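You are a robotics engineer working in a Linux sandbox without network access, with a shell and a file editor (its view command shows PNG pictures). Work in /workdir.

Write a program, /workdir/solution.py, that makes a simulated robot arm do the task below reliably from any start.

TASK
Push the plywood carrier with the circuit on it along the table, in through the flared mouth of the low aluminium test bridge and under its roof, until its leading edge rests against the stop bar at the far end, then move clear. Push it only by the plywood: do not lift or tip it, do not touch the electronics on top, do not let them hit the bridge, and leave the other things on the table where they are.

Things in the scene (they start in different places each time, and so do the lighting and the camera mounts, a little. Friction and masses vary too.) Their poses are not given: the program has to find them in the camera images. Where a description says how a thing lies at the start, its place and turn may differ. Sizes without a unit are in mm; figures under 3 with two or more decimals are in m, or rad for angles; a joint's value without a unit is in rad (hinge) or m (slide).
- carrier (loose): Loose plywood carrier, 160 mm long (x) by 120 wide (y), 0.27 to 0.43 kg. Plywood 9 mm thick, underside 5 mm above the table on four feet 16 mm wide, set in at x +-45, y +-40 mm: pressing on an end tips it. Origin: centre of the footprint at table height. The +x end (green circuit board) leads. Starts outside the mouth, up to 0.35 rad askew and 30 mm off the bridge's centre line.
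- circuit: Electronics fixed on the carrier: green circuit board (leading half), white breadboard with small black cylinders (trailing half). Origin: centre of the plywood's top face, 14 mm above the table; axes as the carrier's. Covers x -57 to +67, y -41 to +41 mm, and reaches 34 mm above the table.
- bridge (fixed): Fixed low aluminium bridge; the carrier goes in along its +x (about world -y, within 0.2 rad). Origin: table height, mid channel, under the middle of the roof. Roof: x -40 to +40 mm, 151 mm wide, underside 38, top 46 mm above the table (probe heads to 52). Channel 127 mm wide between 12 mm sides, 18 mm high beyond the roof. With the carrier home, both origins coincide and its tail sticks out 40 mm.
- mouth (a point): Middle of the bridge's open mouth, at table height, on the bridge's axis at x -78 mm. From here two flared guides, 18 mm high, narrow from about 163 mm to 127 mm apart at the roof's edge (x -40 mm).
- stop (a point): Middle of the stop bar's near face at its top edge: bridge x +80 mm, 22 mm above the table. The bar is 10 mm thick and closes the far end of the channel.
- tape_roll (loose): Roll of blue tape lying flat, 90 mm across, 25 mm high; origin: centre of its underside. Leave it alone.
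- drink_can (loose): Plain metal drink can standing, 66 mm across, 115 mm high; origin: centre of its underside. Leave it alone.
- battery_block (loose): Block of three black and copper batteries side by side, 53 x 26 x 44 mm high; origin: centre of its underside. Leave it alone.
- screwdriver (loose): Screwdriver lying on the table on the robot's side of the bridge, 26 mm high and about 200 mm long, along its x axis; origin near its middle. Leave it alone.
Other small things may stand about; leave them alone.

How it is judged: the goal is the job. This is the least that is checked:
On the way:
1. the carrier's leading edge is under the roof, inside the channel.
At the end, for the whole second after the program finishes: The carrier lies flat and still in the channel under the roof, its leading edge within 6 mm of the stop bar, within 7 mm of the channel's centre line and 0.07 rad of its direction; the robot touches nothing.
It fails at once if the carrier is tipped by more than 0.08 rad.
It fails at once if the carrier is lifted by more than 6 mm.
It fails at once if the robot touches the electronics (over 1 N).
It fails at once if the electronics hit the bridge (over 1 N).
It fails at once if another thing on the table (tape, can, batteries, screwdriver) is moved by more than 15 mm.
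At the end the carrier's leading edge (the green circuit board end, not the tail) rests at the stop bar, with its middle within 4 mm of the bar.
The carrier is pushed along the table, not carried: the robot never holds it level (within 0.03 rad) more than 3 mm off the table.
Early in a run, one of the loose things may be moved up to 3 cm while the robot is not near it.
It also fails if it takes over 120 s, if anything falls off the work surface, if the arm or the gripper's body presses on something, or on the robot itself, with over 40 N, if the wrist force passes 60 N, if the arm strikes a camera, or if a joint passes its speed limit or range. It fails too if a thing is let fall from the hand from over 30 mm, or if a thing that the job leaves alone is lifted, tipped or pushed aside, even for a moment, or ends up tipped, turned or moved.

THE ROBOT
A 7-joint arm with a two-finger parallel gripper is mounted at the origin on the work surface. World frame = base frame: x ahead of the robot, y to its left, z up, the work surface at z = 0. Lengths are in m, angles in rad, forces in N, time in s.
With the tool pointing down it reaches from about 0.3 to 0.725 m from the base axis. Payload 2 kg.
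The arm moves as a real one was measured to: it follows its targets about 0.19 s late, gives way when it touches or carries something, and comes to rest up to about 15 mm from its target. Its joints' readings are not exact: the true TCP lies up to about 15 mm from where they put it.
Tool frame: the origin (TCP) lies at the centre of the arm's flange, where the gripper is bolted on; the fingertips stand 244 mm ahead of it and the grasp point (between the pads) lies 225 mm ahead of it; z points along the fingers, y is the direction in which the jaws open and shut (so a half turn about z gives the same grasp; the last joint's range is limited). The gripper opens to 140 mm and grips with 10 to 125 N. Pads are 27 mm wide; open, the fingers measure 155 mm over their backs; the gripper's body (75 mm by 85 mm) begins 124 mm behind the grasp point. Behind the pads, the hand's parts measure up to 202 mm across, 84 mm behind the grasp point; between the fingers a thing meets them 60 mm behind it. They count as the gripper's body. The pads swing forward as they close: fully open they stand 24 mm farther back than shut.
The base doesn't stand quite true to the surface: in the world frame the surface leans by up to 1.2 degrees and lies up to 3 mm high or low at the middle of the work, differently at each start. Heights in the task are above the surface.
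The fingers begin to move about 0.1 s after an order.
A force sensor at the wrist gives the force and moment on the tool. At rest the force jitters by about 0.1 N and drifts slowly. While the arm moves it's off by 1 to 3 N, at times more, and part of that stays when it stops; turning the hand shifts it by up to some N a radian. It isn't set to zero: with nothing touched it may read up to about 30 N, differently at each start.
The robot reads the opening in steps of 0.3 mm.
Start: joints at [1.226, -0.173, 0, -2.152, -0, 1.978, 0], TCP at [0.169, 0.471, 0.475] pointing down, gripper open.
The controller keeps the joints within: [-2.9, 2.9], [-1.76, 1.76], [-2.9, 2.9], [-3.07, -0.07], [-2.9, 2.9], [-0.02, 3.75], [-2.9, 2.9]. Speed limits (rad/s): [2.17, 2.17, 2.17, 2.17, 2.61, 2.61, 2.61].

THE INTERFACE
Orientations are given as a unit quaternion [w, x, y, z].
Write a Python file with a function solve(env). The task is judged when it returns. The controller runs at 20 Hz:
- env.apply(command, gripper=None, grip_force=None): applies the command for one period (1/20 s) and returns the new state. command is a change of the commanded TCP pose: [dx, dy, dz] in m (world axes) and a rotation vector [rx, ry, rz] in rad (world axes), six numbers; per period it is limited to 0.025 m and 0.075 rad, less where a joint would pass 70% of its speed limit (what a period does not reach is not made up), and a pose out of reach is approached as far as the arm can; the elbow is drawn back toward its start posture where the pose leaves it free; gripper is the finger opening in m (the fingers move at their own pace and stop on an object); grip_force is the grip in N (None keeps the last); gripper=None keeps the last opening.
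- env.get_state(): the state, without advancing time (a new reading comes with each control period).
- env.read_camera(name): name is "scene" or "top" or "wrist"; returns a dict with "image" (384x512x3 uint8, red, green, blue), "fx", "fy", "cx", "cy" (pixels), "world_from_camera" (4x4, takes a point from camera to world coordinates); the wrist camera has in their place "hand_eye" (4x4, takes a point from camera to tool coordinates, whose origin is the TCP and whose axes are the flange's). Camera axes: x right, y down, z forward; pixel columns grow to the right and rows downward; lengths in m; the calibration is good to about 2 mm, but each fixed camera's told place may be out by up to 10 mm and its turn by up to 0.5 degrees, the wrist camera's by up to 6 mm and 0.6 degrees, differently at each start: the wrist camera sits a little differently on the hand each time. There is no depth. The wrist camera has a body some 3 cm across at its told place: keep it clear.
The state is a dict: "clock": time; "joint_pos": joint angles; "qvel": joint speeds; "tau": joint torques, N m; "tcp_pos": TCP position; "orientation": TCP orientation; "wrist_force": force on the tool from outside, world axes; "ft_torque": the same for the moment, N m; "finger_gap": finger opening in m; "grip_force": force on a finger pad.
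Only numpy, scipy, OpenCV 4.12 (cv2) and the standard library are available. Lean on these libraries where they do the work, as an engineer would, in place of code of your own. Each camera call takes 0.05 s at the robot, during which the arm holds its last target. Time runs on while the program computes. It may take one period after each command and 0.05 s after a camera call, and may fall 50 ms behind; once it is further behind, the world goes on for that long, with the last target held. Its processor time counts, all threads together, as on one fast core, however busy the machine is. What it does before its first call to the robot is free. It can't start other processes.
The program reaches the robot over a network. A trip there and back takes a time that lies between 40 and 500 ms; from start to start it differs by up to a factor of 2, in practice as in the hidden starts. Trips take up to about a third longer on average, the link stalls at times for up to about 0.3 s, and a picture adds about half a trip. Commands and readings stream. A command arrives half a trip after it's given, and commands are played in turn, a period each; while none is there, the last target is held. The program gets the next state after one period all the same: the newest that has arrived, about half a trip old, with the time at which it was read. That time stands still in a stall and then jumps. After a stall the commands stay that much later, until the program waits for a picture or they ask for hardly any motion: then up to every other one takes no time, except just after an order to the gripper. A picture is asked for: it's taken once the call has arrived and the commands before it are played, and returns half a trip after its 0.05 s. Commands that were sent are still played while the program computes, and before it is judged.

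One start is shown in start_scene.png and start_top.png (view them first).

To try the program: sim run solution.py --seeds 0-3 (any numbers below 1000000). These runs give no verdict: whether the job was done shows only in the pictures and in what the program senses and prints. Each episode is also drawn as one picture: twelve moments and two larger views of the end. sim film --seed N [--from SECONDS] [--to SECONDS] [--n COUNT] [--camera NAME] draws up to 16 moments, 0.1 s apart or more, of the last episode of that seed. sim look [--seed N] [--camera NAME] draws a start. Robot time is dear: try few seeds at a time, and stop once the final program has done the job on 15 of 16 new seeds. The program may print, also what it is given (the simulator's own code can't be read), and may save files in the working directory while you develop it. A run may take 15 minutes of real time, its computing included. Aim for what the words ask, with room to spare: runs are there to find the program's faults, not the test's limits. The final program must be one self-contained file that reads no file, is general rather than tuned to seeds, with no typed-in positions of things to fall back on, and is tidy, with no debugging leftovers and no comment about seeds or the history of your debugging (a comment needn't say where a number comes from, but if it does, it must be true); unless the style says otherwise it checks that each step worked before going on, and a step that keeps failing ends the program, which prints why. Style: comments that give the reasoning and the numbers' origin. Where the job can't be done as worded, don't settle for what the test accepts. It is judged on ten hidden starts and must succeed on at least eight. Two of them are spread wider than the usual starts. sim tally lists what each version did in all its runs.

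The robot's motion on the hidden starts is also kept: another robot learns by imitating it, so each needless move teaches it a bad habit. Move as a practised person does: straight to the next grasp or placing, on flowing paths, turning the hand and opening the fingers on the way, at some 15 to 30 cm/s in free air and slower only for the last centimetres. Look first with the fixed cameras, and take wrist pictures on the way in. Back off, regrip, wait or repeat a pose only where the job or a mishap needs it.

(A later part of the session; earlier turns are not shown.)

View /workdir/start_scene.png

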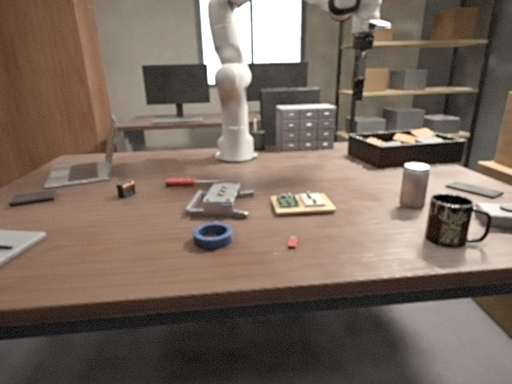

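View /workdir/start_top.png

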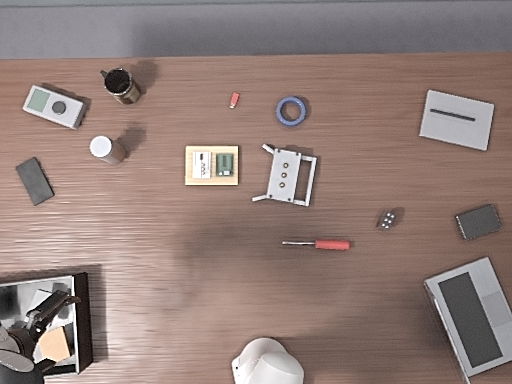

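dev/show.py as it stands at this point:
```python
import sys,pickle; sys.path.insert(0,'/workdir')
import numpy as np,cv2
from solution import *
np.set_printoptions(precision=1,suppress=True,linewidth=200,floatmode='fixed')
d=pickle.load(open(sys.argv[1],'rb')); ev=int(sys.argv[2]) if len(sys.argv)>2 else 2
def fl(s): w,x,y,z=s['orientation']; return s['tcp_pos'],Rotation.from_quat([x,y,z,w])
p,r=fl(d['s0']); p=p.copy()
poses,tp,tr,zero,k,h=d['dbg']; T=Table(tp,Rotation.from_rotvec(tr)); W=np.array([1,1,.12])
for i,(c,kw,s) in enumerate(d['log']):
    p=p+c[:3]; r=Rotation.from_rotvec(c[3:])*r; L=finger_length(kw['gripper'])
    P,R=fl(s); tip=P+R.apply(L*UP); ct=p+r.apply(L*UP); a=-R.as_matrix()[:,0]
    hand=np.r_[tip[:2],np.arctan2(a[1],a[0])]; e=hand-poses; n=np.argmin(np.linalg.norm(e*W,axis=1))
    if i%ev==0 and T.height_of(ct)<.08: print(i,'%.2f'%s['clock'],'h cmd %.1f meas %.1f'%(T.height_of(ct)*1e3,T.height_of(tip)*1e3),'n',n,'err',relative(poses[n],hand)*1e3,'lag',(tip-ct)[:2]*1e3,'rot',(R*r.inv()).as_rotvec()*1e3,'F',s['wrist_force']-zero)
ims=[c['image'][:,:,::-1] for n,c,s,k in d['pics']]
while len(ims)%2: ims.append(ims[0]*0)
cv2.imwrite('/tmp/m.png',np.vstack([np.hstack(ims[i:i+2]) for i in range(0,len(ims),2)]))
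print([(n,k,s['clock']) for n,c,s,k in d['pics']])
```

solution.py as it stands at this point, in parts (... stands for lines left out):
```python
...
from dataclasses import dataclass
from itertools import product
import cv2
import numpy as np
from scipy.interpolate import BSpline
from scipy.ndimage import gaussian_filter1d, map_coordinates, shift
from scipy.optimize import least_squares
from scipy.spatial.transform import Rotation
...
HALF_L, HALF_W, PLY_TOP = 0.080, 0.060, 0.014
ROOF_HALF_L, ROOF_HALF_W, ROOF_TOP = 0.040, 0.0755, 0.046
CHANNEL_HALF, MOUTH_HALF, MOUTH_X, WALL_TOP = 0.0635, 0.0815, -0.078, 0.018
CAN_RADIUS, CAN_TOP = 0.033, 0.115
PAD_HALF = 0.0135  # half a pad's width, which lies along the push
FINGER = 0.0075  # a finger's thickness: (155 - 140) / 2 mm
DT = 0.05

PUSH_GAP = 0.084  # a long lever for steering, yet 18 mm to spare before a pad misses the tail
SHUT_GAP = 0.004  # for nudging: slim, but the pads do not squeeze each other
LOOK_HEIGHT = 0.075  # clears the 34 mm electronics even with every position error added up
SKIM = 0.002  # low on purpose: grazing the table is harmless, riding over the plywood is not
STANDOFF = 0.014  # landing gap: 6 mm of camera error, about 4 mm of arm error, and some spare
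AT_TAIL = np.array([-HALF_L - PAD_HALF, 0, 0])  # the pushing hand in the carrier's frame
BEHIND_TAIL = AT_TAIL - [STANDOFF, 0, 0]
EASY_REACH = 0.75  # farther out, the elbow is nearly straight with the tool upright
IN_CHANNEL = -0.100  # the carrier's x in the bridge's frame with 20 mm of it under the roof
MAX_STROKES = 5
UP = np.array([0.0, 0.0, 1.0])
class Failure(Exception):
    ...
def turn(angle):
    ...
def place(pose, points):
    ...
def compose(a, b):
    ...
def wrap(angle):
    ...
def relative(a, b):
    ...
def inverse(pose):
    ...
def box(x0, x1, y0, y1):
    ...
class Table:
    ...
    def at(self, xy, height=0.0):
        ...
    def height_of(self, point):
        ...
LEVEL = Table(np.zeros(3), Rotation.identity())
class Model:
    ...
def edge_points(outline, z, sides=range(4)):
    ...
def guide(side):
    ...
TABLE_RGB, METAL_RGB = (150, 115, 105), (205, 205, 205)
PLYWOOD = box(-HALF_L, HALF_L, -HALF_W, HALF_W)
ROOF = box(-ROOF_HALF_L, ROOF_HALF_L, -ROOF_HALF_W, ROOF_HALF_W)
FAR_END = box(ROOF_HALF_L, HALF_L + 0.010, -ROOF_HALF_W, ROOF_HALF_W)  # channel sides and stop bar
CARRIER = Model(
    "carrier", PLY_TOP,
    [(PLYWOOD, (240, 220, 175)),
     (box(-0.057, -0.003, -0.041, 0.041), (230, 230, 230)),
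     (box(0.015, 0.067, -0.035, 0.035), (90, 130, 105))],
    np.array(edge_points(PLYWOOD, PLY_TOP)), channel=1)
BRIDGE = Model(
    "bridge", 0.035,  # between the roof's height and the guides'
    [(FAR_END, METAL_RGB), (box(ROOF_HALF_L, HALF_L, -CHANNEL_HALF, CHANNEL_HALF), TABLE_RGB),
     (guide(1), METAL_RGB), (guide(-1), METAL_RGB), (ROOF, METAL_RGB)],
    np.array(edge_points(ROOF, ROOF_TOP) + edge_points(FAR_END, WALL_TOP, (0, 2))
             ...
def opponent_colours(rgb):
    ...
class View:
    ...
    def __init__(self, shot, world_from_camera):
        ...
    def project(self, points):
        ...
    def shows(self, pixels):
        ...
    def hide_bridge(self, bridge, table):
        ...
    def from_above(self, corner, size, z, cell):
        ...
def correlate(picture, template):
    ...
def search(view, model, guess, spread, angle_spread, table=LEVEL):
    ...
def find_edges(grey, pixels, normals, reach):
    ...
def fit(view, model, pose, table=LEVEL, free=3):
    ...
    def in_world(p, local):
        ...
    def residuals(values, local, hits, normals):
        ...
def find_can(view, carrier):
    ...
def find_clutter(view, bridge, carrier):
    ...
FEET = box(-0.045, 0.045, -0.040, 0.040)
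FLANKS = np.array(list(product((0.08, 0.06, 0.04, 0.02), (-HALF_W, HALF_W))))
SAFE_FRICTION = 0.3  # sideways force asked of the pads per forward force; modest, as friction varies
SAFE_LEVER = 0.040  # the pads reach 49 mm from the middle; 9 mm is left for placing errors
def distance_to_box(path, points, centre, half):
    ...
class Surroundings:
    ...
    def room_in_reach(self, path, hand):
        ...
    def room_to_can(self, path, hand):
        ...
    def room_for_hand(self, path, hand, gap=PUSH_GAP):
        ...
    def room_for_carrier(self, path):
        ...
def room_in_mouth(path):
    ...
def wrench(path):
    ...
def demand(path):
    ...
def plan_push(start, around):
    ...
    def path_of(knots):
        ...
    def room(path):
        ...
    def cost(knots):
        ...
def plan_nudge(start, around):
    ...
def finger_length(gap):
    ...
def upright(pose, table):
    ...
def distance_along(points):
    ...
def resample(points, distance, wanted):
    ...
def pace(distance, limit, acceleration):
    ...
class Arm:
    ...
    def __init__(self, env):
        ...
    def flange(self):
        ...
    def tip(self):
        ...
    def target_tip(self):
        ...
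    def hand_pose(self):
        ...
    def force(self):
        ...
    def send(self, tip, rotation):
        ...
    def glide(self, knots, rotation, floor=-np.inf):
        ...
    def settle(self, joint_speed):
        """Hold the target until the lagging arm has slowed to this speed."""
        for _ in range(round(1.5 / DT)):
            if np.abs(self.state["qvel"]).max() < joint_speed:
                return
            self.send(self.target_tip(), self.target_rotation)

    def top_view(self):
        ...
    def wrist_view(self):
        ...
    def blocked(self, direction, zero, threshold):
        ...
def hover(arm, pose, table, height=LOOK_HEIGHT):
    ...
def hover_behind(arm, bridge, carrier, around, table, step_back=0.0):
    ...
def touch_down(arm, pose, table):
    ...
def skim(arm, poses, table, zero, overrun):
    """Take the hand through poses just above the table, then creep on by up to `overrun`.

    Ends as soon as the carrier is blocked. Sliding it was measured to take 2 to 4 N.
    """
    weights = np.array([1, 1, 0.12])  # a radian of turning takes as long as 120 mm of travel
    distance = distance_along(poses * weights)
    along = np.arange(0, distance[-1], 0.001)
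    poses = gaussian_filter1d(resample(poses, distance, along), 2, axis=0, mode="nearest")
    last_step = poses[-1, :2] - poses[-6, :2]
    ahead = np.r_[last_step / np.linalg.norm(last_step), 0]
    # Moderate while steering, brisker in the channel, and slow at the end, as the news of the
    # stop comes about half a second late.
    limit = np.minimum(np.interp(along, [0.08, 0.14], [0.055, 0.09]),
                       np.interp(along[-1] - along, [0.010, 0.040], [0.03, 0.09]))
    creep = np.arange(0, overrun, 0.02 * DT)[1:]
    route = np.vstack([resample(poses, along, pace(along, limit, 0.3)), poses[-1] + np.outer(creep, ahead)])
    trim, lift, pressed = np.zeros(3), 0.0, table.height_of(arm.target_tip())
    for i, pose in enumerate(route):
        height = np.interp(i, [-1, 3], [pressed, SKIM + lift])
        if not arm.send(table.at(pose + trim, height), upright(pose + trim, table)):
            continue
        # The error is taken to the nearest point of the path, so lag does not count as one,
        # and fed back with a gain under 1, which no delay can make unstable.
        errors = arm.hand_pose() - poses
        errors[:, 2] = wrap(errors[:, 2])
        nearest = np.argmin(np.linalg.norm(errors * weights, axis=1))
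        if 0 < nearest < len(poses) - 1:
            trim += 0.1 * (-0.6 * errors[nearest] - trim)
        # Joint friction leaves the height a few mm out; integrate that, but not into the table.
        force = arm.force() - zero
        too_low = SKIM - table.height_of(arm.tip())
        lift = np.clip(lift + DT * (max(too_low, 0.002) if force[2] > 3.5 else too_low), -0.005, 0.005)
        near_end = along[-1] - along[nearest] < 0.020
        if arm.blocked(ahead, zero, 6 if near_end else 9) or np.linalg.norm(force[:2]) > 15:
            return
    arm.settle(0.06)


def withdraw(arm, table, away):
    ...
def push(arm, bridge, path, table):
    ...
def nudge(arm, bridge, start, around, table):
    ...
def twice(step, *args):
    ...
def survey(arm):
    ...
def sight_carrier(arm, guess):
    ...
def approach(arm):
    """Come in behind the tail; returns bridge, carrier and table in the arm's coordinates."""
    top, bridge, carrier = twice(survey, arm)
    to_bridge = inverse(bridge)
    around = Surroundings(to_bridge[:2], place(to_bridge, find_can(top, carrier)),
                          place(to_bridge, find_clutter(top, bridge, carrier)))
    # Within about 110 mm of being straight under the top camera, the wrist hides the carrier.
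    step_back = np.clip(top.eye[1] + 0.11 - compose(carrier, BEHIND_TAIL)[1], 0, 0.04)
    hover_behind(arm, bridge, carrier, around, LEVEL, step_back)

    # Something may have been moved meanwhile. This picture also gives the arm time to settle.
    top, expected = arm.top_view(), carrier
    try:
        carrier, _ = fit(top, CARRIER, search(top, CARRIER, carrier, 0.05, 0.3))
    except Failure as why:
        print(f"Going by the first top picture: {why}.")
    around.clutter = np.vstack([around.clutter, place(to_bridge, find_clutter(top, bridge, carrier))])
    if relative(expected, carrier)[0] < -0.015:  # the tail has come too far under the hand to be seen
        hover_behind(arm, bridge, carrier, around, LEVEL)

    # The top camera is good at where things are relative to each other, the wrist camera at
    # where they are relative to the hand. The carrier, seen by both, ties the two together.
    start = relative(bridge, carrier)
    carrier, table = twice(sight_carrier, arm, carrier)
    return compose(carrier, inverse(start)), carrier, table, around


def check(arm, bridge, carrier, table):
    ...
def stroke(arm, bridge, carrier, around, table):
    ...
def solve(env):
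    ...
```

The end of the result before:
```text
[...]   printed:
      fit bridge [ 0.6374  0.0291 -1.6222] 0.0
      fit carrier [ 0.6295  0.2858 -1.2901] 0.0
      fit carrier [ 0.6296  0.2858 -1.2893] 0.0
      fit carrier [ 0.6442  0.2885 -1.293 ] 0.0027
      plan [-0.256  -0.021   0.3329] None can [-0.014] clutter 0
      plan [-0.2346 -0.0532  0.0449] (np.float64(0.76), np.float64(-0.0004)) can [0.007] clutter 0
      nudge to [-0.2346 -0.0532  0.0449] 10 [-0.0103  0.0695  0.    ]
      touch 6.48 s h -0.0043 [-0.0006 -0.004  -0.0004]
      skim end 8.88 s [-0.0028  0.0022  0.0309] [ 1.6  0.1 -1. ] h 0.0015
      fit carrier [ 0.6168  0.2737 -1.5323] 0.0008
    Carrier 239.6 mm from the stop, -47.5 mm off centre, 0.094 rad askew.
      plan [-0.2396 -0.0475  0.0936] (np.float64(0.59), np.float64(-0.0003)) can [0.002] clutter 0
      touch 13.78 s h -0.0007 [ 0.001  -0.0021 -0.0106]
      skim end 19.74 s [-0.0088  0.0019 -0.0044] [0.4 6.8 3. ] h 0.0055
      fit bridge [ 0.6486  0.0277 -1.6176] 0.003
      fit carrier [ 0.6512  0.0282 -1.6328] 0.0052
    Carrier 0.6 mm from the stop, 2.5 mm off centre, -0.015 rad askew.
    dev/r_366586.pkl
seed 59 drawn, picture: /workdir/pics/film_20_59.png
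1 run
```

```bash
cd /workdir; python3 - <<'E'
import pickle,numpy as np
from solution import *
np.set_printoptions(precision=1,suppress=True,linewidth=200,floatmode='fixed')
d=pickle.load(open('dev/r_341248.pkl','rb'))
def fl(s): w,x,y,z=s['orientation']; return s['tcp_pos'],Rotation.from_quat([x,y,z,w])
p,r=fl(d['s0']); p=p.copy(); zero=None
for i,(c,kw,s) in enumerate(d['log']):
    p=p+c[:3]; r=Rotation.from_rotvec(c[3:])*r; L=finger_length(kw['gripper']); P,R=fl(s); tip=P+R.apply(L*UP); ct=p+r.apply(L*UP)
    if s['clock']>5.0 and zero is None: zero=s['wrist_force']
    if zero is not None and i%4==0 and s['clock']<17: print(i,'%.2f'%s['clock'],'cmd',ct*1e3,'tip',tip*1e3,'F',s['wrist_force']-zero,'%.2f'%abs(s['qvel']).max())
print([(n,k,s['clock']) for n,c,s,k in d['pics']])
E
```

```text
72 5.10 cmd [579.9 295.1   5.7] tip [578.6 290.6  30.1] F [ 0.1  0.1 -0.7] 0.20
76 5.31 cmd [579.9 295.1   4.9] tip [579.0 290.5  17.2] F [-0.4 -1.7 -1.1] 0.07
80 5.51 cmd [579.9 295.1   1.9] tip [579.3 291.5  12.5] F [-0.0 -0.5  0.2] 0.07
84 5.71 cmd [579.9 295.1  -1.1] tip [579.3 292.3   9.5] F [-0.6 -2.0  3.0] 0.05
88 5.88 cmd [580.6 289.0   8.2] tip [579.2 292.4   9.4] F [-1.7 -2.5  6.2] 0.04
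92 6.09 cmd [583.3 279.8  11.9] tip [579.3 292.5   9.4] F [-2.4 -3.0  7.7] 0.05
96 6.30 cmd [589.5 274.3  12.4] tip [579.4 292.4   9.6] F [-2.4 -0.9  3.2] 0.06
100 6.50 cmd [595.1 268.1  12.8] tip [581.9 287.5   9.7] F [-0.4 -0.3  0.7] 0.09
104 6.71 cmd [599.8 261.2  13.2] tip [587.0 276.9   9.7] F [ 0.3 -1.0 -1.0] 0.18
108 6.91 cmd [604.5 254.3  13.5] tip [590.5 270.0   9.9] F [ 0.6 -0.0 -1.2] 0.22
112 7.11 cmd [609.0 247.0  13.8] tip [593.7 265.3  10.6] F [ 0.5  0.1 -1.0] 0.22
116 7.30 cmd [613.0 239.3  13.8] tip [598.1 258.9  11.7] F [ 1.0 -0.3 -0.3] 0.22
120 7.51 cmd [616.2 230.3  13.6] tip [603.1 251.4  13.0] F [-0.1 -0.9 -1.1] 0.21
124 7.70 cmd [617.7 219.0  13.0] tip [607.2 244.4  13.9] F [ 1.1  0.1 -0.9] 0.21
128 7.91 cmd [614.5 205.1  12.0] tip [611.2 235.6  14.3] F [ 0.7 -0.1 -1.3] 0.21
132 8.08 cmd [604.7 192.0  10.8] tip [614.6 226.9  14.4] F [ 0.5 -0.0 -0.9] 0.20
136 8.31 cmd [592.2 182.0   9.5] tip [618.8 214.0  14.2] F [ 1.1 -0.1  0.7] 0.09
140 8.51 cmd [579.4 172.9   8.2] tip [619.4 204.8  13.7] F [1.7 2.0 3.3] 0.17
144 8.69 cmd [567.8 161.6   7.2] tip [613.9 198.1  13.5] F [2.9 1.6 2.3] 0.31
148 8.92 cmd [560.4 145.4   6.5] tip [601.3 189.2  13.1] F [2.7 1.1 2.9] 0.39
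152 9.11 cmd [557.3 127.0   5.9] tip [589.1 180.0  12.3] F [2.3 2.1 1.4] 0.36
156 9.31 cmd [554.8 109.0   4.8] tip [578.4 167.0  11.3] F [1.7 2.4 2.5] 0.24
160 9.51 cmd [552.0  92.0   3.8] tip [571.5 148.7  10.9] F [1.3 2.2 3.6] 0.17
164 9.71 cmd [548.7  77.6   3.3] tip [570.8 130.6   9.9] F [1.7 2.8 2.7] 0.16
168 9.91 cmd [546.1  67.7   2.5] tip [567.7 111.5   9.2] F [2.6 2.0 3.3] 0.19
172 10.12 cmd [544.6  61.0   2.5] tip [564.5  94.0   8.8] F [2.4 2.1 2.6] 0.18
176 10.30 cmd [543.5  55.1   1.9] tip [561.7  82.4   8.5] F [1.9 2.7 3.5] 0.13
180 10.50 cmd [543.2  52.1   1.9] tip [559.3  74.0   8.3] F [2.1 1.9 3.6] 0.08
184 10.71 cmd [543.8  53.6   2.0] tip [557.6  68.1   8.1] F [1.0 2.6 3.8] 0.06
188 10.88 cmd [551.4  72.6   3.9] tip [557.2  64.3   8.0] F [1.9 2.2 3.2] 0.05
192 11.09 cmd [560.0  94.2   9.2] tip [556.9  62.8   7.9] F [2.7 1.7 2.0] 0.02
196 11.30 cmd [561.8  98.9  30.3] tip [553.9  64.8   6.0] F [-0.6 -2.6 -0.4] 0.06
200 11.37 cmd [562.0  99.2  70.7] tip [553.9  67.4   6.1] F [ 0.2 -2.4 -1.0] 0.14
204 11.70 cmd [562.0  99.2  96.7] tip [561.6  99.3  14.8] F [0.0 0.0 0.1] 0.14
208 12.63 cmd [561.3  95.6  98.2] tip [568.8 104.6 101.7] F [ 0.5 -0.6 -0.9] 0.02
212 12.82 cmd [558.7  81.9  74.7] tip [568.5 104.4 101.5] F [ 0.6 -0.8 -0.3] 0.00
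216 13.03 cmd [557.8  76.9  36.4] tip [568.3 104.1 101.3] F [ 0.6 -0.2  0.1] 0.02
220 13.22 cmd [557.7  76.6  17.9] tip [562.0  95.5  93.4] F [-0.5 -1.1 -0.0] 0.13
224 13.42 cmd [557.7  76.6   9.5] tip [558.0  82.4  65.3] F [-0.1 -2.4 -0.5] 0.45
228 13.63 cmd [557.7  76.5   1.6] tip [554.6  77.4  27.4] F [-0.3 -1.5 -1.3] 0.25
232 13.83 cmd [557.7  76.5  -0.7] tip [554.4  76.8  12.7] F [ 0.4 -1.5 -0.6] 0.08
236 14.03 cmd [557.7  76.5  -3.7] tip [555.3  76.6   7.9] F [ 0.4 -1.5 -0.7] 0.06
240 14.20 cmd [557.7  76.5  -6.7] tip [555.9  76.6   5.3] F [-1.4 -2.0  3.0] 0.01
244 14.43 cmd [557.1  70.4   3.7] tip [555.9  76.6   5.3] F [-1.5 -1.9  3.5] 0.00
248 14.60 cmd [556.2  59.6   7.6] tip [555.9  76.6   5.2] F [-2.5 -2.0  5.1] 0.00
252 14.81 cmd [556.0  48.6   7.7] tip [556.0  76.4   5.3] F [-2.6  0.0  4.0] 0.03
256 15.04 cmd [556.0  37.7   7.9] tip [557.0  68.8   5.4] F [ 0.1 -1.2  0.2] 0.12
260 15.22 cmd [555.6  27.3   8.0] tip [558.3  57.1   5.4] F [ 0.6 -0.0 -0.9] 0.10
264 15.43 cmd [555.0  19.9   8.0] tip [559.0  47.2   5.2] F [ 0.0  1.6 -0.4] 0.10
268 15.63 cmd [554.0  14.0   8.2] tip [559.4  38.5   5.1] F [-0.3  0.2 -0.1] 0.10
272 15.83 cmd [553.2   9.5   8.4] tip [559.6  30.0   4.9] F [ 0.8  0.8 -0.5] 0.09
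276 16.02 cmd [552.5   5.5   8.6] tip [559.2  23.4   4.8] F [-0.7  0.8  0.5] 0.06
280 16.23 cmd [552.0   1.5   8.7] tip [558.7  18.6   4.8] F [ 1.2  3.6 -1.5] 0.01
284 16.43 cmd [553.8   9.5   8.4] tip [558.7  18.5   4.8] F [ 1.3  4.8 -1.5] 0.00
288 16.63 cmd [559.2  35.8   8.0] tip [558.9  18.3   4.9] F [ 1.9  6.2 -1.6] 0.02
292 16.83 cmd [561.4  46.9  17.6] tip [559.1  18.4   5.0] F [ 2.0  4.0 -1.8] 0.00
[('top', 0, 0.3417), ('top', 45, 3.1917), ('wrist', 53, 4.1083), ('wrist', 207, 12.5333), ('wrist', 314, 18.375)]
```

```bash
cd /workdir; python3 - <<'E'
s=open('solution.py').read()
def rep(a,b):
    global s
    assert s.count(a)==1,a
    s=s.replace(a,b)
a=s.index("        # Joint friction leaves the height"); b=s.index("        near_end =")
s=s[:a]+'''        # The height is left steady, since the pads' friction would carry the tail along. It is
        # only eased up if they bear down, well short of the 5 N or more that tips the carrier.
        force = arm.force() - zero
        if force[2] > 3.0:
            lift = min(lift + 0.004 * DT, 0.003)
'''+s[b:]
rep('''        """Hold the target until the lagging arm has slowed to this speed."""
        for _ in range(round(1.5 / DT)):
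            if np.abs(self.state["qvel"]).max() < joint_speed:
                return
''','''        """Hold the target until the lagging arm has come near it and slowed to this speed."""
        for _ in range(round(1.5 / DT)):
            near = np.linalg.norm(self.tip() - self.target_tip()) < 0.020
            if near and np.abs(self.state["qvel"]).max() < joint_speed:
                return
''')
rep('''    around = Surroundings(to_bridge[:2], place(to_bridge, find_can(top, carrier)),
''','''    around = Surroundings(to_bridge[:2], place(to_bridge, find_can(top, carrier)),
''')
rep("SKIM = 0.002  # low on purpose","SKIM = 0.0025  # low on purpose")
open('solution.py','w').write(s)
E
sim run dev/rec.py --seeds 9,13,75; python3 dev/show.py dev/r_406847.pkl 6 2>&1 | cut -c1-170; awk 'length>120{print FILENAME": "FNR": "length}' solution.py
```

```text
seed 9: ran (14.8 s, 0.17 s of it while the program computed)
  peaks (forces smoothed over 0.04 s; joint_speed as a share of its limit): {'wrist_N': 9.25, 'joint_speed': 0.45}
  printed:
      fit bridge [ 0.6546 -0.2113 -1.4605] 0.0
      fit carrier [ 0.6553  0.0098 -1.1701] 0.0
      fit carrier [ 0.6553  0.0095 -1.1704] 0.0
      fit carrier [ 0.6534 -0.0018 -1.167 ] 0.0067
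      plan [-0.2194  0.0251  0.2901] (np.float64(0.84), np.float64(-0.0009)) can [0.957] clutter 92
      touch 5.64 s h -0.0032 [-0.0022 -0.002  -0.005 ]
      skim end 11.38 s [-0.0097 -0.0029 -0.0065] [-3.   6.5 -1.1] h 0.0012
      fit bridge [ 0.6489 -0.2261 -1.462 ] 0.0055
      fit carrier [ 0.6517 -0.2258 -1.4645] 0.0064
    Carrier -0.0 mm from the stop, 2.8 mm off centre, -0.002 rad askew.
    dev/r_387665.pkl
seed 13: ran (14.73 s, 0.33 s of it while the program computed)
  peaks (forces smoothed over 0.04 s; joint_speed as a share of its limit): {'wrist_N': 9.03, 'joint_speed': 0.43}
  printed:
      fit bridge [ 0.664  -0.1581 -1.6656] 0.0
      fit carrier [ 0.7163  0.1032 -2.0146] 0.0
      fit carrier [ 0.7161  0.1028 -2.0157] 0.0
      fit carrier [ 0.7141  0.092  -2.0198] 0.0082
      plan [-0.2647  0.0271 -0.3501] (np.float64(0.12), np.float64(-0.0)) can [0.957] clutter 307
      touch 5.82 s h -0.0037 [ 0.0012 -0.0032  0.0089]
      skim end 11.42 s [-0.0077  0.0018 -0.0029] [ 1.2  6.8 -0.9] h -0.0008
      fit bridge [ 0.6579 -0.173  -1.6704] 0.0046
      fit carrier [ 0.6544 -0.1725 -1.6749] 0.0051
    Carrier 0.1 mm from the stop, -3.6 mm off centre, -0.004 rad askew.
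    dev/r_406847.pkl
seed 75: ran (13.32 s, 0.23 s of it while the program computed)
  peaks (forces smoothed over 0.04 s; joint_speed as a share of its limit): {'wrist_N': 15.94, 'joint_speed': 0.46}
  printed:
      fit bridge [ 0.4456 -0.2256 -1.4927] 0.0
      fit carrier [ 0.4444 -0.023  -1.1788] 0.0
      fit carrier [ 0.4444 -0.023  -1.179 ] 0.0
      fit carrier [ 0.4603 -0.0184 -1.1841] 0.0027
      plan [-0.202   0.0146  0.3137] (np.float64(0.82), np.float64(-0.0003)) can [0.957] clutter 0
      touch 4.72 s h -0.0009 [-0.0005 -0.005  -0.0026]
      skim end 10.07 s [ 0.0007 -0.0003  0.002 ] [0.  6.7 0.1] h 0.0048
      fit bridge [ 0.4588 -0.2294 -1.5007] -0.0023
      fit carrier [ 0.4599 -0.2296 -1.4972] 0.001
    Carrier -0.3 mm from the stop, 1.0 mm off centre, 0.003 rad askew.
    dev/r_397406.pkl
seed 9 drawn, picture: /workdir/pics/film_23_9.png
seed 13 drawn, picture: /workdir/pics/film_23_13.png
seed 75 drawn, picture: /workdir/pics/film_23_75.png
3 run
60 4.38 h cmd 63.4 meas 71.6 n 0 err [-9.8 -1.5 -1.3] lag [2.0 3.2] rot [ -5.5 -13.5  -7.8] F [ 0.5  0.5 -0.4]
66 4.67 h cmd 21.8 meas 70.9 n 0 err [-9.6 -1.5 -2.7] lag [2.7 9.1] rot [ 17.6 -14.4  -4.2] F [ 0.2  0.8 -0.4]
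72 4.97 h cmd 6.2 meas 42.4 n 0 err [ 0.2 -2.7 -9.9] lag [-2.6  1.0] rot [13.2  8.3 -9.4] F [-0.2  0.0 -0.2]
78 5.27 h cmd -3.3 meas 9.8 n 0 err [ 1.1 -4.1 -0.8] lag [-4.2  0.8] rot [ 3.4 14.0 -0.3] F [ 0.2  1.4 -0.7]
84 5.57 h cmd -7.8 meas 2.5 n 0 err [ 0.9 -3.4  5.0] lag [-3.4  0.7] rot [ 4.4 12.5  5.4] F [ 0.7  0.3 -0.1]
90 5.87 h cmd -8.1 meas -0.0 n 0 err [ 1.2 -3.2  9.3] lag [-2.7  1.9] rot [ 7.0 11.1  9.8] F [-1.3  0.4  5.4]
96 6.17 h cmd 3.7 meas -0.0 n 0 err [ 1.2 -3.2  9.9] lag [ 3.7 15.8] rot [32.3 -1.3  6.7] F [-1.6  1.0  5.3]
102 6.47 h cmd 4.1 meas 0.4 n 1 err [-6.8  1.6 12.0] lag [14.9 21.0] rot [ 50.1 -19.3 -24.4] F [ 0.8  0.6 -0.6]
108 6.77 h cmd 4.1 meas 0.5 n 1 err [ 2.1  4.2 22.7] lag [24.1 23.9] rot [ 56.5 -30.3 -48.5] F [ 0.7  2.6 -1.4]
114 7.07 h cmd 4.1 meas 0.2 n 3 err [ 2.3  3.5 19.0] lag [26.2 27.9] rot [ 27.9 -22.5 -64.6] F [ 2.0  1.0 -1.3]
120 7.36 h cmd 4.1 meas 0.1 n 6 err [-1.3  2.6  5.5] lag [25.5 31.4] rot [ 12.8  -9.4 -79.5] F [ 1.5  1.7 -0.2]
126 7.67 h cmd 4.1 meas 0.2 n 9 err [0.7 1.7 1.7] lag [23.5 31.5] rot [ 10.7   0.0 -93.2] F [ 1.1  2.5 -0.5]
132 7.97 h cmd 4.1 meas 0.1 n 12 err [1.0 1.2 4.4] lag [24.0 36.0] rot [  10.6    2.1 -111.5] F [ 0.9  2.1 -1.0]
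138 8.27 h cmd 4.1 meas -0.1 n 16 err [-2.1  2.4 -1.5] lag [24.8 42.6] rot [  10.4    3.8 -127.2] F [ 0.8  2.5 -0.3]
144 8.57 h cmd 4.1 meas -0.3 n 20 err [-0.4  2.8  2.9] lag [19.9 48.1] rot [ 10.3   5.7 -87.7] F [ 0.8  3.1 -1.6]
150 8.87 h cmd 4.1 meas -0.5 n 25 err [ -1.3   3.9 -13.6] lag [12.9 51.3] rot [ 10.8   8.3 -32.3] F [-0.2  2.1 -1.0]
156 9.18 h cmd 4.1 meas -0.2 n 30 err [ -0.4   5.3 -18.6] lag [12.0 51.8] rot [ 11.7   4.8 -20.4] F [ 0.9  1.7 -0.7]
162 9.47 h cmd 4.1 meas -0.5 n 33 err [ 10.4   4.0 -11.8] lag [11.4 52.8] rot [ 11.7   7.5 -18.0] F [ 1.9  2.6 -1.0]
168 9.77 h cmd 4.1 meas -0.9 n 33 err [37.7  2.8 -6.3] lag [ 9.8 48.1] rot [ 12.0   9.0 -12.3] F [ 1.7  2.4 -0.7]
174 10.06 h cmd 4.1 meas -1.1 n 34 err [-35.2   1.7  -4.3] lag [ 6.8 33.7] rot [11.3 11.1 -8.8] F [ 0.5  2.6 -1.5]
180 10.35 h cmd 4.1 meas -0.6 n 34 err [-16.4   2.0  -4.0] lag [ 5.8 23.6] rot [10.6  9.9 -7.5] F [ 0.2  0.5 -0.4]
186 10.67 h cmd 4.1 meas -0.7 n 34 err [-6.6  2.0 -4.6] lag [ 5.3 19.7] rot [10.6  9.9 -7.7] F [ 1.3  1.5 -1.7]
192 10.97 h cmd 4.1 meas -0.8 n 34 err [ 2.0  1.9 -5.7] lag [ 4.8 17.2] rot [10.7  9.9 -8.8] F [ 1.7  6.3 -1.6]
198 11.26 h cmd 4.1 meas -0.8 n 34 err [ 2.1  1.8 -3.3] lag [ 5.3 23.1] rot [11.0 10.0 -6.1] F [ 1.4  5.8 -1.2]
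204 11.57 h cmd 3.8 meas -0.8 n 34 err [ 2.4  1.7 -2.4] lag [ 4.0 16.3] rot [12.8  9.9 -4.9] F [ 0.2  8.1 -1.0]
210 11.87 h cmd 5.4 meas -0.8 n 34 err [ 2.6  1.4 -0.5] lag [ -2.5 -23.4] rot [16.7  9.8 -3.0] F [ 0.6  8.8 -0.8]
216 12.17 h cmd 42.8 meas -0.6 n 34 err [-0.7  1.5  3.4] lag [ -3.0 -26.7] rot [17.3  9.5  0.9] F [ 1.2 -0.8 -0.0]
[('top', 0, 0.25), ('top', 58, 3.6417), ('wrist', 58, 3.975), ('wrist', 233, 13.325)]
```

```bash
cd /workdir; sed -n '/^# -* planning/,$p' solution.py
```

```text
# ---------------------------------------------------------------- planning, in the bridge's frame
# A path is an array of carrier poses. Each room_... gives, for every pose, the clearance left
# over after a safety margin, so a negative value means that the margin is being used up.

FEET = box(-0.045, 0.045, -0.040, 0.040)
FLANKS = np.array(list(product((0.08, 0.06, 0.04, 0.02), (-HALF_W, HALF_W))))
SAFE_FRICTION = 0.3  # sideways force asked of the pads per forward force; modest, as friction varies
SAFE_LEVER = 0.040  # the pads reach 49 mm from the middle; 9 mm is left for placing errors


def distance_to_box(path, points, centre, half):
    """Distance from the nearest of the points to a box that moves with the carrier."""
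    c, s = np.cos(path[:, 2:]), np.sin(path[:, 2:])
    dx, dy = points[:, 0] - path[:, :1], points[:, 1] - path[:, 1:2]
    beyond = abs(np.stack([c * dx + s * dy, c * dy - s * dx], axis=-1) - centre[:2]) - half
    distance = np.linalg.norm(np.maximum(beyond, 0), axis=-1) + np.minimum(beyond.max(-1), 0)
    return distance.min(1, initial=1.0)


@dataclass
class Surroundings:
    base: np.ndarray  # of the arm
    can: np.ndarray
    clutter: np.ndarray

    def room_in_reach(self, path, hand):
        return EASY_REACH - np.array([np.linalg.norm(place(pose, hand[:2]) - self.base) for pose in path])

    def room_to_can(self, path, hand):
        """Below the can's top the finger links are estimated at 40 x 176 mm; 10 mm margin."""
        return distance_to_box(path, self.can, hand, (0.020, 0.088)) - CAN_RADIUS - 0.010

    def room_for_hand(self, path, hand, gap=PUSH_GAP):
        pads = distance_to_box(path, self.clutter, hand, (PAD_HALF, gap / 2 + FINGER)) - 0.006
        return np.minimum(pads, self.room_to_can(path, hand))

    def room_for_carrier(self, path):
        """The margin is 15 mm, or as much as the carrier has at the path's start."""
        distance = distance_to_box(path, self.clutter, np.zeros(2), (HALF_L, HALF_W))
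        return distance - min(0.015, distance[0])


def room_in_mouth(path):
    """Margins are wide at the guides' tips, where a corner would catch, and 3 mm in the channel."""
    c, s = np.cos(path[:, 2:]), np.sin(path[:, 2:])
    x = path[:, :1] + c * FLANKS[:, 0] - s * FLANKS[:, 1]
    y = abs(path[:, 1:2] + s * FLANKS[:, 0] + c * FLANKS[:, 1])
    slope = (MOUTH_HALF - CHANNEL_HALF) / (-ROOF_HALF_L - MOUTH_X)
    flare = (MOUTH_HALF - slope * (x - MOUTH_X) - y) / np.hypot(1, slope)
    return np.maximum.reduce([MOUTH_X - x - 0.012, flare - 0.010, CHANNEL_HALF - y - 0.003]).min(1)


def wrench(path):
    """Forward force, sideways force and moment that slide the carrier along each step of a path.

    Each foot bears an equal load and drags against its own motion. Only ratios are used, so
    the mass and the table's friction need not be known.
    """
    step = np.diff(path, axis=0)
    heading = path[:-1, 2] + step[:, 2] / 2
    c, s = np.cos(heading), np.sin(heading)
    vx = (c * step[:, 0] + s * step[:, 1])[:, None] - step[:, 2:] * FEET[:, 1]
    vy = (c * step[:, 1] - s * step[:, 0])[:, None] + step[:, 2:] * FEET[:, 0]
    fx, fy = np.array([vx, vy]) / (np.hypot(vx, vy) + 1e-9)
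    return fx.sum(1), fy.sum(1), fy @ FEET[:, 0] - fx @ FEET[:, 1]


def demand(path):
    """What a path asks of two pads on the tail; within +-1 neither pad slips or leaves it."""
    forward, sideways, moment = wrench(path)
    forward = np.maximum(forward, 0.1)
    return np.r_[sideways / forward / SAFE_FRICTION, (moment + HALF_L * sideways) / forward / SAFE_LEVER]


def plan_push(start, around):
    """The gentlest path home by pushing the tail, or None if there is no safe one."""
    if start[0] > IN_CHANNEL:
        return np.array([start, np.zeros(3)])
    if around.room_for_hand(start[None], BEHIND_TAIL)[0] < 0:
        return None
    # Offset and heading are cubic splines over x, with five free knots each, ending straight.
    u = np.linspace(0, 1, 33)
    basis = BSpline.design_matrix(u, np.r_[0, 0, 0, np.linspace(0, 1, 6), 1, 1, 1], 3).toarray()
    x = start[0] + u * max(IN_CHANNEL - start[0], 0.060)

    def path_of(knots):
        return np.c_[x, basis @ np.vstack([start[1:], knots.reshape(-1, 2), np.zeros((2, 2))])]

    def room(path):
        return np.minimum.reduce(
            [room_in_mouth(path), around.room_for_carrier(path), around.room_for_hand(path, AT_TAIL)])

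    def cost(knots):
        path = path_of(knots)
        need = demand(path)
        return np.r_[0.3 * need, 3 * np.maximum(abs(need) - 0.8, 0), np.minimum(room(path), 0) / 0.003]

    guess = np.outer(np.linspace(1, 0, 7)[1:-1] ** 2, start[1:]).ravel()
    path = path_of(least_squares(cost, guess, x_scale=np.tile([0.01, 0.1], 5), max_nfev=30, ftol=1e-3).x)
    left = room(path)
    if abs(demand(path)).max() > 1.1 or left.min() < min(left[0], 0) - 0.004:  # a little margin may go
        return None
    return np.vstack([path, np.zeros(3)])


def plan_nudge(start, around):
    """A short sideways push with the shut fingers: the path, and the hand's pose on the carrier.

    Tries arcs of 12 to 60 mm from either side, slanting forward (away from the can) or back (away
    from the guides) and bending, in rad/m, to swing the tail, neither end or the leading edge.
    They are ranked by the room left behind the tail, then by how well the leading edge is
    centred; the first after which a push can be planned is taken.
    """
    options = []
    for side, slant, bend in product((1, -1), (-0.25, 0.1, 0.4), (-12, 0, 8)):
        step = 0.004 * np.array([slant, -side, -side * bend])
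        path = [start]
        for _ in range(15):
            path.append(compose(path[-1], step))
        path = np.array(path)
        # The flat back of the finger goes where the needed force crosses the carrier's side.
        forward, sideways, moment = (part[0] for part in wrench(path))
        hand = np.array([(moment + side * HALF_W * forward) / sideways, side * (HALF_W + FINGER + SHUT_GAP / 2), 0])
        if around.room_for_hand(start[None], hand + [0, side * STANDOFF, 0], SHUT_GAP)[0] < 0:
            continue
        mouth = room_in_mouth(path)
        free = np.logical_and.accumulate((mouth > min(mouth[0], 0) - 0.004) & (around.room_to_can(path, hand) > 0)
                                         & (around.room_for_carrier(path) > -0.002)
                                         & (abs(path[:, 2]) <= max(0.4, abs(start[2]))))
        # Another 8 mm behind the tail allows for the nudge ending off its plan.
        room = np.minimum(around.room_for_hand(path, BEHIND_TAIL) - 0.008, around.room_in_reach(path, BEHIND_TAIL))
        cramped = np.maximum(-room, 0)
        cost = 8 * cramped + abs(path[:, 1] + HALF_L * np.sin(path[:, 2])) + 0.03 * abs(path[:, 2])
        options += [(cost[end] + 0.001 * end, path[:end + 1], hand) for end in range(3, 16, 2) if free[end]]
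    if not options:
        raise Failure("the carrier cannot be pushed or nudged without hitting something")
    ranked = [option[1:] for option in sorted(options, key=lambda option: option[0])]
    # Only a dozen are planned through, since the clock runs meanwhile.
    return next((option for option in ranked[:12] if plan_push(option[0][-1], around) is not None), ranked[0])


# ---------------------------------------------------------------- the arm

def finger_length(gap):
    """Flange to fingertips: 244 mm shut, 24 mm less at 140 mm open, swinging on a 100 mm link."""
    return 0.144 + np.sqrt(0.1 ** 2 - (gap / 2 - 0.005) ** 2)


def upright(pose, table):
    """The tool square to the table, so that both fingertips are equally high.

    Beyond easy reach the hand leans a little about the line between the fingertips, which
    brings the wrist nearer to the base.
    """
    reach = np.linalg.norm(pose[:2])
    outward = -turn(pose[2])[:, 0] @ pose[:2] / reach
    lean = np.clip(3 * (reach - EASY_REACH), 0, 0.15) * np.clip(1.5 * outward, 0, 1)
    return table.tilt * Rotation.from_euler("xyz", [np.pi, -lean, pose[2] + np.pi])


def distance_along(points):
    return np.r_[0, np.cumsum(np.linalg.norm(np.diff(points, axis=0), axis=1))]


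def resample(points, distance, wanted):
    return np.column_stack([np.interp(wanted, distance, column) for column in points.T])


def pace(distance, limit, acceleration):
    """Distance covered by the end of each period, under a speed limit for each point of a path."""
    step = np.diff(distance)
    speed = np.array(limit)
    speed[[0, -1]] = 0.02
    for i in range(len(step)):
        speed[i + 1] = min(speed[i + 1], np.sqrt(speed[i] ** 2 + 2 * acceleration * step[i]))
    for i in reversed(range(len(step))):
        speed[i] = min(speed[i], np.sqrt(speed[i + 1] ** 2 + 2 * acceleration * step[i]))
    clock = np.r_[0, np.cumsum(2 * step / (speed[1:] + speed[:-1]))]
    return np.interp(np.linspace(0, clock[-1], int(clock[-1] / DT) + 2)[1:], clock, distance)


class Arm:
    """Turns fingertip targets into the controller's increments, and keeps what was sensed."""

    def __init__(self, env):
        self.env = env
        self.state = env.get_state()
        self.gap = PUSH_GAP
        self.target, self.target_rotation = self.flange()
        self.history = []  # (fingertip position, wrist force) of each new reading

    def flange(self):
        w, x, y, z = self.state["orientation"]
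        return np.array(self.state["tcp_pos"]), Rotation.from_quat([x, y, z, w])

    def tip(self):
        position, rotation = self.flange()
        return position + rotation.apply(finger_length(self.gap) * UP)

    def target_tip(self):
        return self.target + self.target_rotation.apply(finger_length(self.gap) * UP)

    def hand_pose(self):
        ahead = self.flange()[1].apply([-1, 0, 0])
        return np.r_[self.tip()[:2], np.arctan2(ahead[1], ahead[0])]

    def force(self):
        return np.array(self.state["wrist_force"])

    def send(self, tip, rotation):
        """Command one period. False means that the link stalled and the reading is an old one."""
        target = tip - rotation.apply(finger_length(self.gap) * UP)
        command = np.r_[target - self.target, (rotation * self.target_rotation.inv()).as_rotvec()]
        before = self.state["clock"]
        self.state = self.env.apply(command, gripper=self.gap)
        self.target, self.target_rotation = target, rotation
        fresh = self.state["clock"] > before
        if fresh:
            self.history.append((self.tip(), self.force()))
        return fresh

    def glide(self, knots, rotation, floor=-np.inf):
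        """Fly the fingertips along a Bezier curve at up to 28 cm/s, slowing near the height `floor`."""
        knots = np.vstack([self.target_tip(), knots])
        spline = BSpline(np.repeat([0, 1], len(knots)), knots, len(knots) - 1)
        u = np.linspace(0, 1, 120)
        curve, slope = spline(u), spline(u, 1)
        distance = distance_along(curve)
        bend = np.linalg.norm(np.cross(slope, spline(u, 2)), axis=1) / (np.linalg.norm(slope, axis=1) ** 3 + 1e-12)
        first = self.target_rotation
        swing = (rotation * first.inv()).as_rotvec()
        turned_by = 0.8 * distance[-1]  # the turn ends early, to settle before the arrival
        acceleration, mean_turn_rate = 0.6, 0.7  # the turn then peaks at 1.05 of the 1.5 rad/s allowed
        limit = np.clip(5 * (curve[:, 2] - floor), 0.04, 0.28)
        limit = np.minimum(limit, np.sqrt(acceleration / (bend + 1e-6)))
        limit = np.minimum(limit, mean_turn_rate * turned_by / (np.linalg.norm(swing) + 1e-6))
        covered = pace(distance, limit, acceleration)
        for tip, k in zip(resample(curve, distance, covered), np.minimum(covered / turned_by, 1)):
            self.send(tip, Rotation.from_rotvec(k * k * (3 - 2 * k) * swing) * first)

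    def settle(self, joint_speed):
        """Hold the target until the lagging arm has come near it and slowed to this speed."""
        for _ in range(round(1.5 / DT)):
            near = np.linalg.norm(self.tip() - self.target_tip()) < 0.020
            if near and np.abs(self.state["qvel"]).max() < joint_speed:
                return
            self.send(self.target_tip(), self.target_rotation)

    def top_view(self):
        shot = self.env.read_camera("top")
        self.state = self.env.get_state()
        return View(shot, shot["world_from_camera"])

    def wrist_view(self):
        # The picture is a little older than the reading that comes with it, so the arm must be
        # at rest; from this speed it is, by the time the call has arrived.
        self.settle(0.2)
        shot = self.env.read_camera("wrist")
        self.state = self.env.get_state()
        position, rotation = self.flange()
        world_from_tool = np.eye(4)
        world_from_tool[:3, :3], world_from_tool[:3, 3] = rotation.as_matrix(), position
        view = View(shot, world_from_tool @ shot["hand_eye"])
        # Below the middle of the fingertips, the picture shows more gripper than table.
        view.usable[int(view.project(self.tip()[None])[0, 1]) + 6:] = 0
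        return view

    def blocked(self, direction, zero, threshold):
        """Whether something resists and the hand has stopped; force alone is noisy in motion."""
        (tip_a, force_a), (tip_b, force_b) = self.history[-3], self.history[-1]
        resisted = min((zero - force_a) @ direction, (zero - force_b) @ direction) > threshold
        return resisted and (tip_b - tip_a) @ direction < 0.0005


# ---------------------------------------------------------------- moves

def hover(arm, pose, table, height=LOOK_HEIGHT):
    """Go to a place above the table, staying high for most of the way."""
    start, goal = arm.target_tip(), table.at(pose, height)
    drop = start[2] - goal[2]
    arm.glide([goal + 0.7 * drop * UP if drop > 0.03 else (start + goal) / 2, goal], upright(pose, table))


def hover_behind(arm, bridge, carrier, around, table, step_back=0.0):
    """Go to where the wrist camera sees the tail, just above the landing place."""
    if around.room_to_can(relative(bridge, carrier)[None], BEHIND_TAIL)[0] < 0.05:
        # Unchecked errors could add up to that much: keep above the can and on the carrier's side.
        hover(arm, compose(carrier, AT_TAIL), table, CAN_TOP + 0.025)
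    else:
        hover(arm, compose(carrier, BEHIND_TAIL - [step_back, 0, 0]), table)


def touch_down(arm, pose, table):
    """Lower the fingertips until they feel the table; returns it and the force sensor's zero.

    The arm was measured to give way by about 2 mm per newton, so it is aimed below the surface.
    """
    spot, rotation = table.at(pose), upright(pose, table)
    height, depth = arm.target_tip()[2] - spot[2], 0.007
    first = len(arm.history)
    arm.glide([spot + 0.8 * height * UP, spot + 0.5 * height * UP, spot - depth * UP], rotation, floor=spot[2])
    for _ in range(round(4 / DT)):
        in_air = [force for tip, force in arm.history[max(0, first - 3):] if tip[2] > spot[2] + 0.015]
        zero = np.median(in_air[-8:], axis=0)
        if arm.blocked(-UP, zero, 2.5):
            if abs(table.height_of(arm.tip())) < 0.011:  # at 14 mm it would be the plywood
                return Table(arm.tip(), table.tilt), zero
            break
        if table.height_of(arm.tip()) + depth < 0.015:  # never lead the arm by more than about 8 N
            depth += 0.015 * DT
        arm.send(spot - depth * UP, rotation)
    arm.glide([spot + height * UP], rotation)
    raise Failure("the fingertips did not find the table where the camera saw it")


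def skim(arm, poses, table, zero, overrun):
    """Take the hand through poses just above the table, then creep on by up to `overrun`.

    Ends as soon as the carrier is blocked. Sliding it was measured to take 2 to 4 N.
    """
    weights = np.array([1, 1, 0.12])  # a radian of turning takes as long as 120 mm of travel
    distance = distance_along(poses * weights)
    along = np.arange(0, distance[-1], 0.001)
    poses = gaussian_filter1d(resample(poses, distance, along), 2, axis=0, mode="nearest")
    last_step = poses[-1, :2] - poses[-6, :2]
    ahead = np.r_[last_step / np.linalg.norm(last_step), 0]
    # Moderate while steering, brisker in the channel, and slow at the end, as the news of the
    # stop comes about half a second late.
    limit = np.minimum(np.interp(along, [0.08, 0.14], [0.055, 0.09]),
                       np.interp(along[-1] - along, [0.010, 0.040], [0.03, 0.09]))
    creep = np.arange(0, overrun, 0.02 * DT)[1:]
    route = np.vstack([resample(poses, along, pace(along, limit, 0.3)), poses[-1] + np.outer(creep, ahead)])
    trim, lift, pressed = np.zeros(3), 0.0, table.height_of(arm.target_tip())
    for i, pose in enumerate(route):
        height = np.interp(i, [-1, 3], [pressed, SKIM + lift])
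        if not arm.send(table.at(pose + trim, height), upright(pose + trim, table)):
            continue
        # The error is taken to the nearest point of the path, so lag does not count as one,
        # and fed back with a gain under 1, which no delay can make unstable.
        errors = arm.hand_pose() - poses
        errors[:, 2] = wrap(errors[:, 2])
        nearest = np.argmin(np.linalg.norm(errors * weights, axis=1))
        if 0 < nearest < len(poses) - 1:
            trim += 0.1 * (-0.6 * errors[nearest] - trim)
        # The height is left steady, since the pads' friction would carry the tail along. It is
        # only eased up if they bear down, well short of the 5 N or more that tips the carrier.
        force = arm.force() - zero
        if force[2] > 3.0:
            lift = min(lift + 0.004 * DT, 0.003)
        near_end = along[-1] - along[nearest] < 0.020
        if arm.blocked(ahead, zero, 6 if near_end else 9) or np.linalg.norm(force[:2]) > 15:
            return
    arm.settle(0.06)


def withdraw(arm, table, away):
    """Leave the plywood level before rising, or the pads would drag its edge up."""
    back = table.at(place(arm.hand_pose(), away), SKIM)
    arm.glide([back, back, back, back + (LOOK_HEIGHT + 0.02) * UP], arm.target_rotation)


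def push(arm, bridge, path, table):
    """Push the tail along a path until the carrier stops; returns where it should now be."""
    # The soft arm trails its target by about 10 mm under the load, so aim that far past home.
    carrier = [compose(bridge, pose) for pose in np.vstack([path, [0.010, 0, 0]])]
    poses = np.array([compose(carrier[0], BEHIND_TAIL)] + [compose(pose, AT_TAIL) for pose in carrier])
    table, zero = touch_down(arm, poses[0], table)
    skim(arm, poses, table, zero, overrun=0.035)
    reached = compose(arm.hand_pose(), inverse(AT_TAIL))
    withdraw(arm, table, [-0.030, 0])
    return reached


def nudge(arm, bridge, start, around, table):
    """Shift the carrier from the side and return to its tail; returns where it should now be."""
    path, hand = plan_nudge(start, around)
    away = np.array([0, np.sign(hand[1]) * STANDOFF, 0])
    carrier = [compose(bridge, pose) for pose in path]
    poses = np.array([compose(carrier[0], hand + away)] + [compose(pose, hand) for pose in carrier])
    arm.gap = SHUT_GAP
    hover(arm, poses[0], table)
    felt, zero = touch_down(arm, poses[0], table)
    skim(arm, poses, felt, zero, overrun=0.005)
    withdraw(arm, felt, 1.5 * away[:2])
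    arm.gap = PUSH_GAP
    hover_behind(arm, bridge, carrier[-1], around, table)
    return carrier[-1]


# ---------------------------------------------------------------- the job

def twice(step, *args):
    """Run a step that takes a picture, and once more if that picture was no good."""
    try:
        return step(*args)
    except Failure as why:
        print(f"Looking again: {why}.")
        return step(*args)


def survey(arm):
    """Find everything in the top camera's coordinates, before the arm gets in its way."""
    top = arm.top_view()
    # The bridge points along about -y and may be anywhere that the arm can work in front of it.
    bridge, _ = fit(top, BRIDGE, search(top, BRIDGE, np.array([0.5, 0, -np.pi / 2]), (0.27, 0.40), 0.4))
    carrier, _ = fit(top, CARRIER, search(top, CARRIER, compose(bridge, [-0.24, 0, 0]), 0.14, 0.7))
    return top, bridge, carrier


def sight_carrier(arm, guess):
    """The carrier's pose and the table, in the arm's coordinates."""
    wrist = arm.wrist_view()
    return fit(wrist, CARRIER, search(wrist, CARRIER, guess, 0.05, 0.1), free=6)


def approach(arm):
    """Come in behind the tail; returns bridge, carrier and table in the arm's coordinates."""
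    top, bridge, carrier = twice(survey, arm)
    to_bridge = inverse(bridge)
    around = Surroundings(to_bridge[:2], place(to_bridge, find_can(top, carrier)),
                          place(to_bridge, find_clutter(top, bridge, carrier)))
    # Within about 110 mm of being straight under the top camera, the wrist hides the carrier.
    step_back = np.clip(top.eye[1] + 0.11 - compose(carrier, BEHIND_TAIL)[1], 0, 0.04)
    hover_behind(arm, bridge, carrier, around, LEVEL, step_back)

    # Something may have been moved meanwhile. This picture also gives the arm time to settle.
    top, expected = arm.top_view(), carrier
    try:
        carrier, _ = fit(top, CARRIER, search(top, CARRIER, carrier, 0.05, 0.3))
    except Failure as why:
        print(f"Going by the first top picture: {why}.")
    around.clutter = np.vstack([around.clutter, place(to_bridge, find_clutter(top, bridge, carrier))])
    if relative(expected, carrier)[0] < -0.015:  # the tail has come too far under the hand to be seen
        hover_behind(arm, bridge, carrier, around, LEVEL)

    # The top camera is good at where things are relative to each other, the wrist camera at
    # where they are relative to the hand. The carrier, seen by both, ties the two together.
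    start = relative(bridge, carrier)
    carrier, table = twice(sight_carrier, arm, carrier)
    return compose(carrier, inverse(start)), carrier, table, around


def check(arm, bridge, carrier, table):
    """See with the wrist camera where a stroke has left the carrier; returns bridge and carrier."""
    wrist = arm.wrist_view()
    depth = relative(bridge, carrier)[0]
    if depth > -0.050:
        # The roof is in the picture too, so the camera's own errors cancel out of the distance left.
        bridge, table = fit(wrist, BRIDGE, search(wrist, BRIDGE, bridge, 0.02, 0.0, table), table, free=4)
    wrist.hide_bridge(bridge, table)
    if depth > IN_CHANNEL:  # little of it shows, but the channel holds it straight
        guess = search(wrist, CARRIER, compose(bridge, [depth, 0, 0]), 0.04, 0.0, table)
    else:  # if it caught on a guide, it may have slewed a long way
        guess = search(wrist, CARRIER, carrier, 0.06, 0.9, table)
    carrier, _ = fit(wrist, CARRIER, guess, table, free=4)
    x, y, _ = relative(bridge, carrier)
    if x > 0.004 or (x > IN_CHANNEL and abs(y) > 0.015):
        raise Failure("the carrier was seen where the bridge's metal is")
    return bridge, carrier


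def stroke(arm, bridge, carrier, around, table):
    """Push if a path leads home, otherwise nudge; returns where the carrier should now be."""
    start = relative(bridge, carrier)
    path = plan_push(start, around)
    return nudge(arm, bridge, start, around, table) if path is None else push(arm, bridge, path, table)


def solve(env):
    arm = Arm(env)
    try:
        bridge, carrier, table, around = approach(arm)
        for _ in range(MAX_STROKES):
            try:
                carrier = stroke(arm, bridge, carrier, around, table)
            except Failure as why:  # worth one more try, with a new picture
                print(f"Stroke not made: {why}.")
                arm.gap = PUSH_GAP
                hover_behind(arm, bridge, carrier, around, table)
                bridge, carrier = twice(check, arm, bridge, carrier, table)
                carrier = stroke(arm, bridge, carrier, around, table)
            bridge, carrier = twice(check, arm, bridge, carrier, table)
            x, y, angle = relative(bridge, carrier)
            print(f"Carrier {-1e3 * x:.1f} mm from the stop, {1e3 * y:.1f} mm off centre, {angle:.3f} rad askew.")
            if abs(x) < 0.0025 and abs(y) < 0.006 and abs(angle) < 0.06:  # the task allows 4 mm, 7 mm, 0.07
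                return
        raise Failure(f"the carrier is not home after {MAX_STROKES} strokes")
    except Failure as why:
        print(f"Giving up: {why}.")
```

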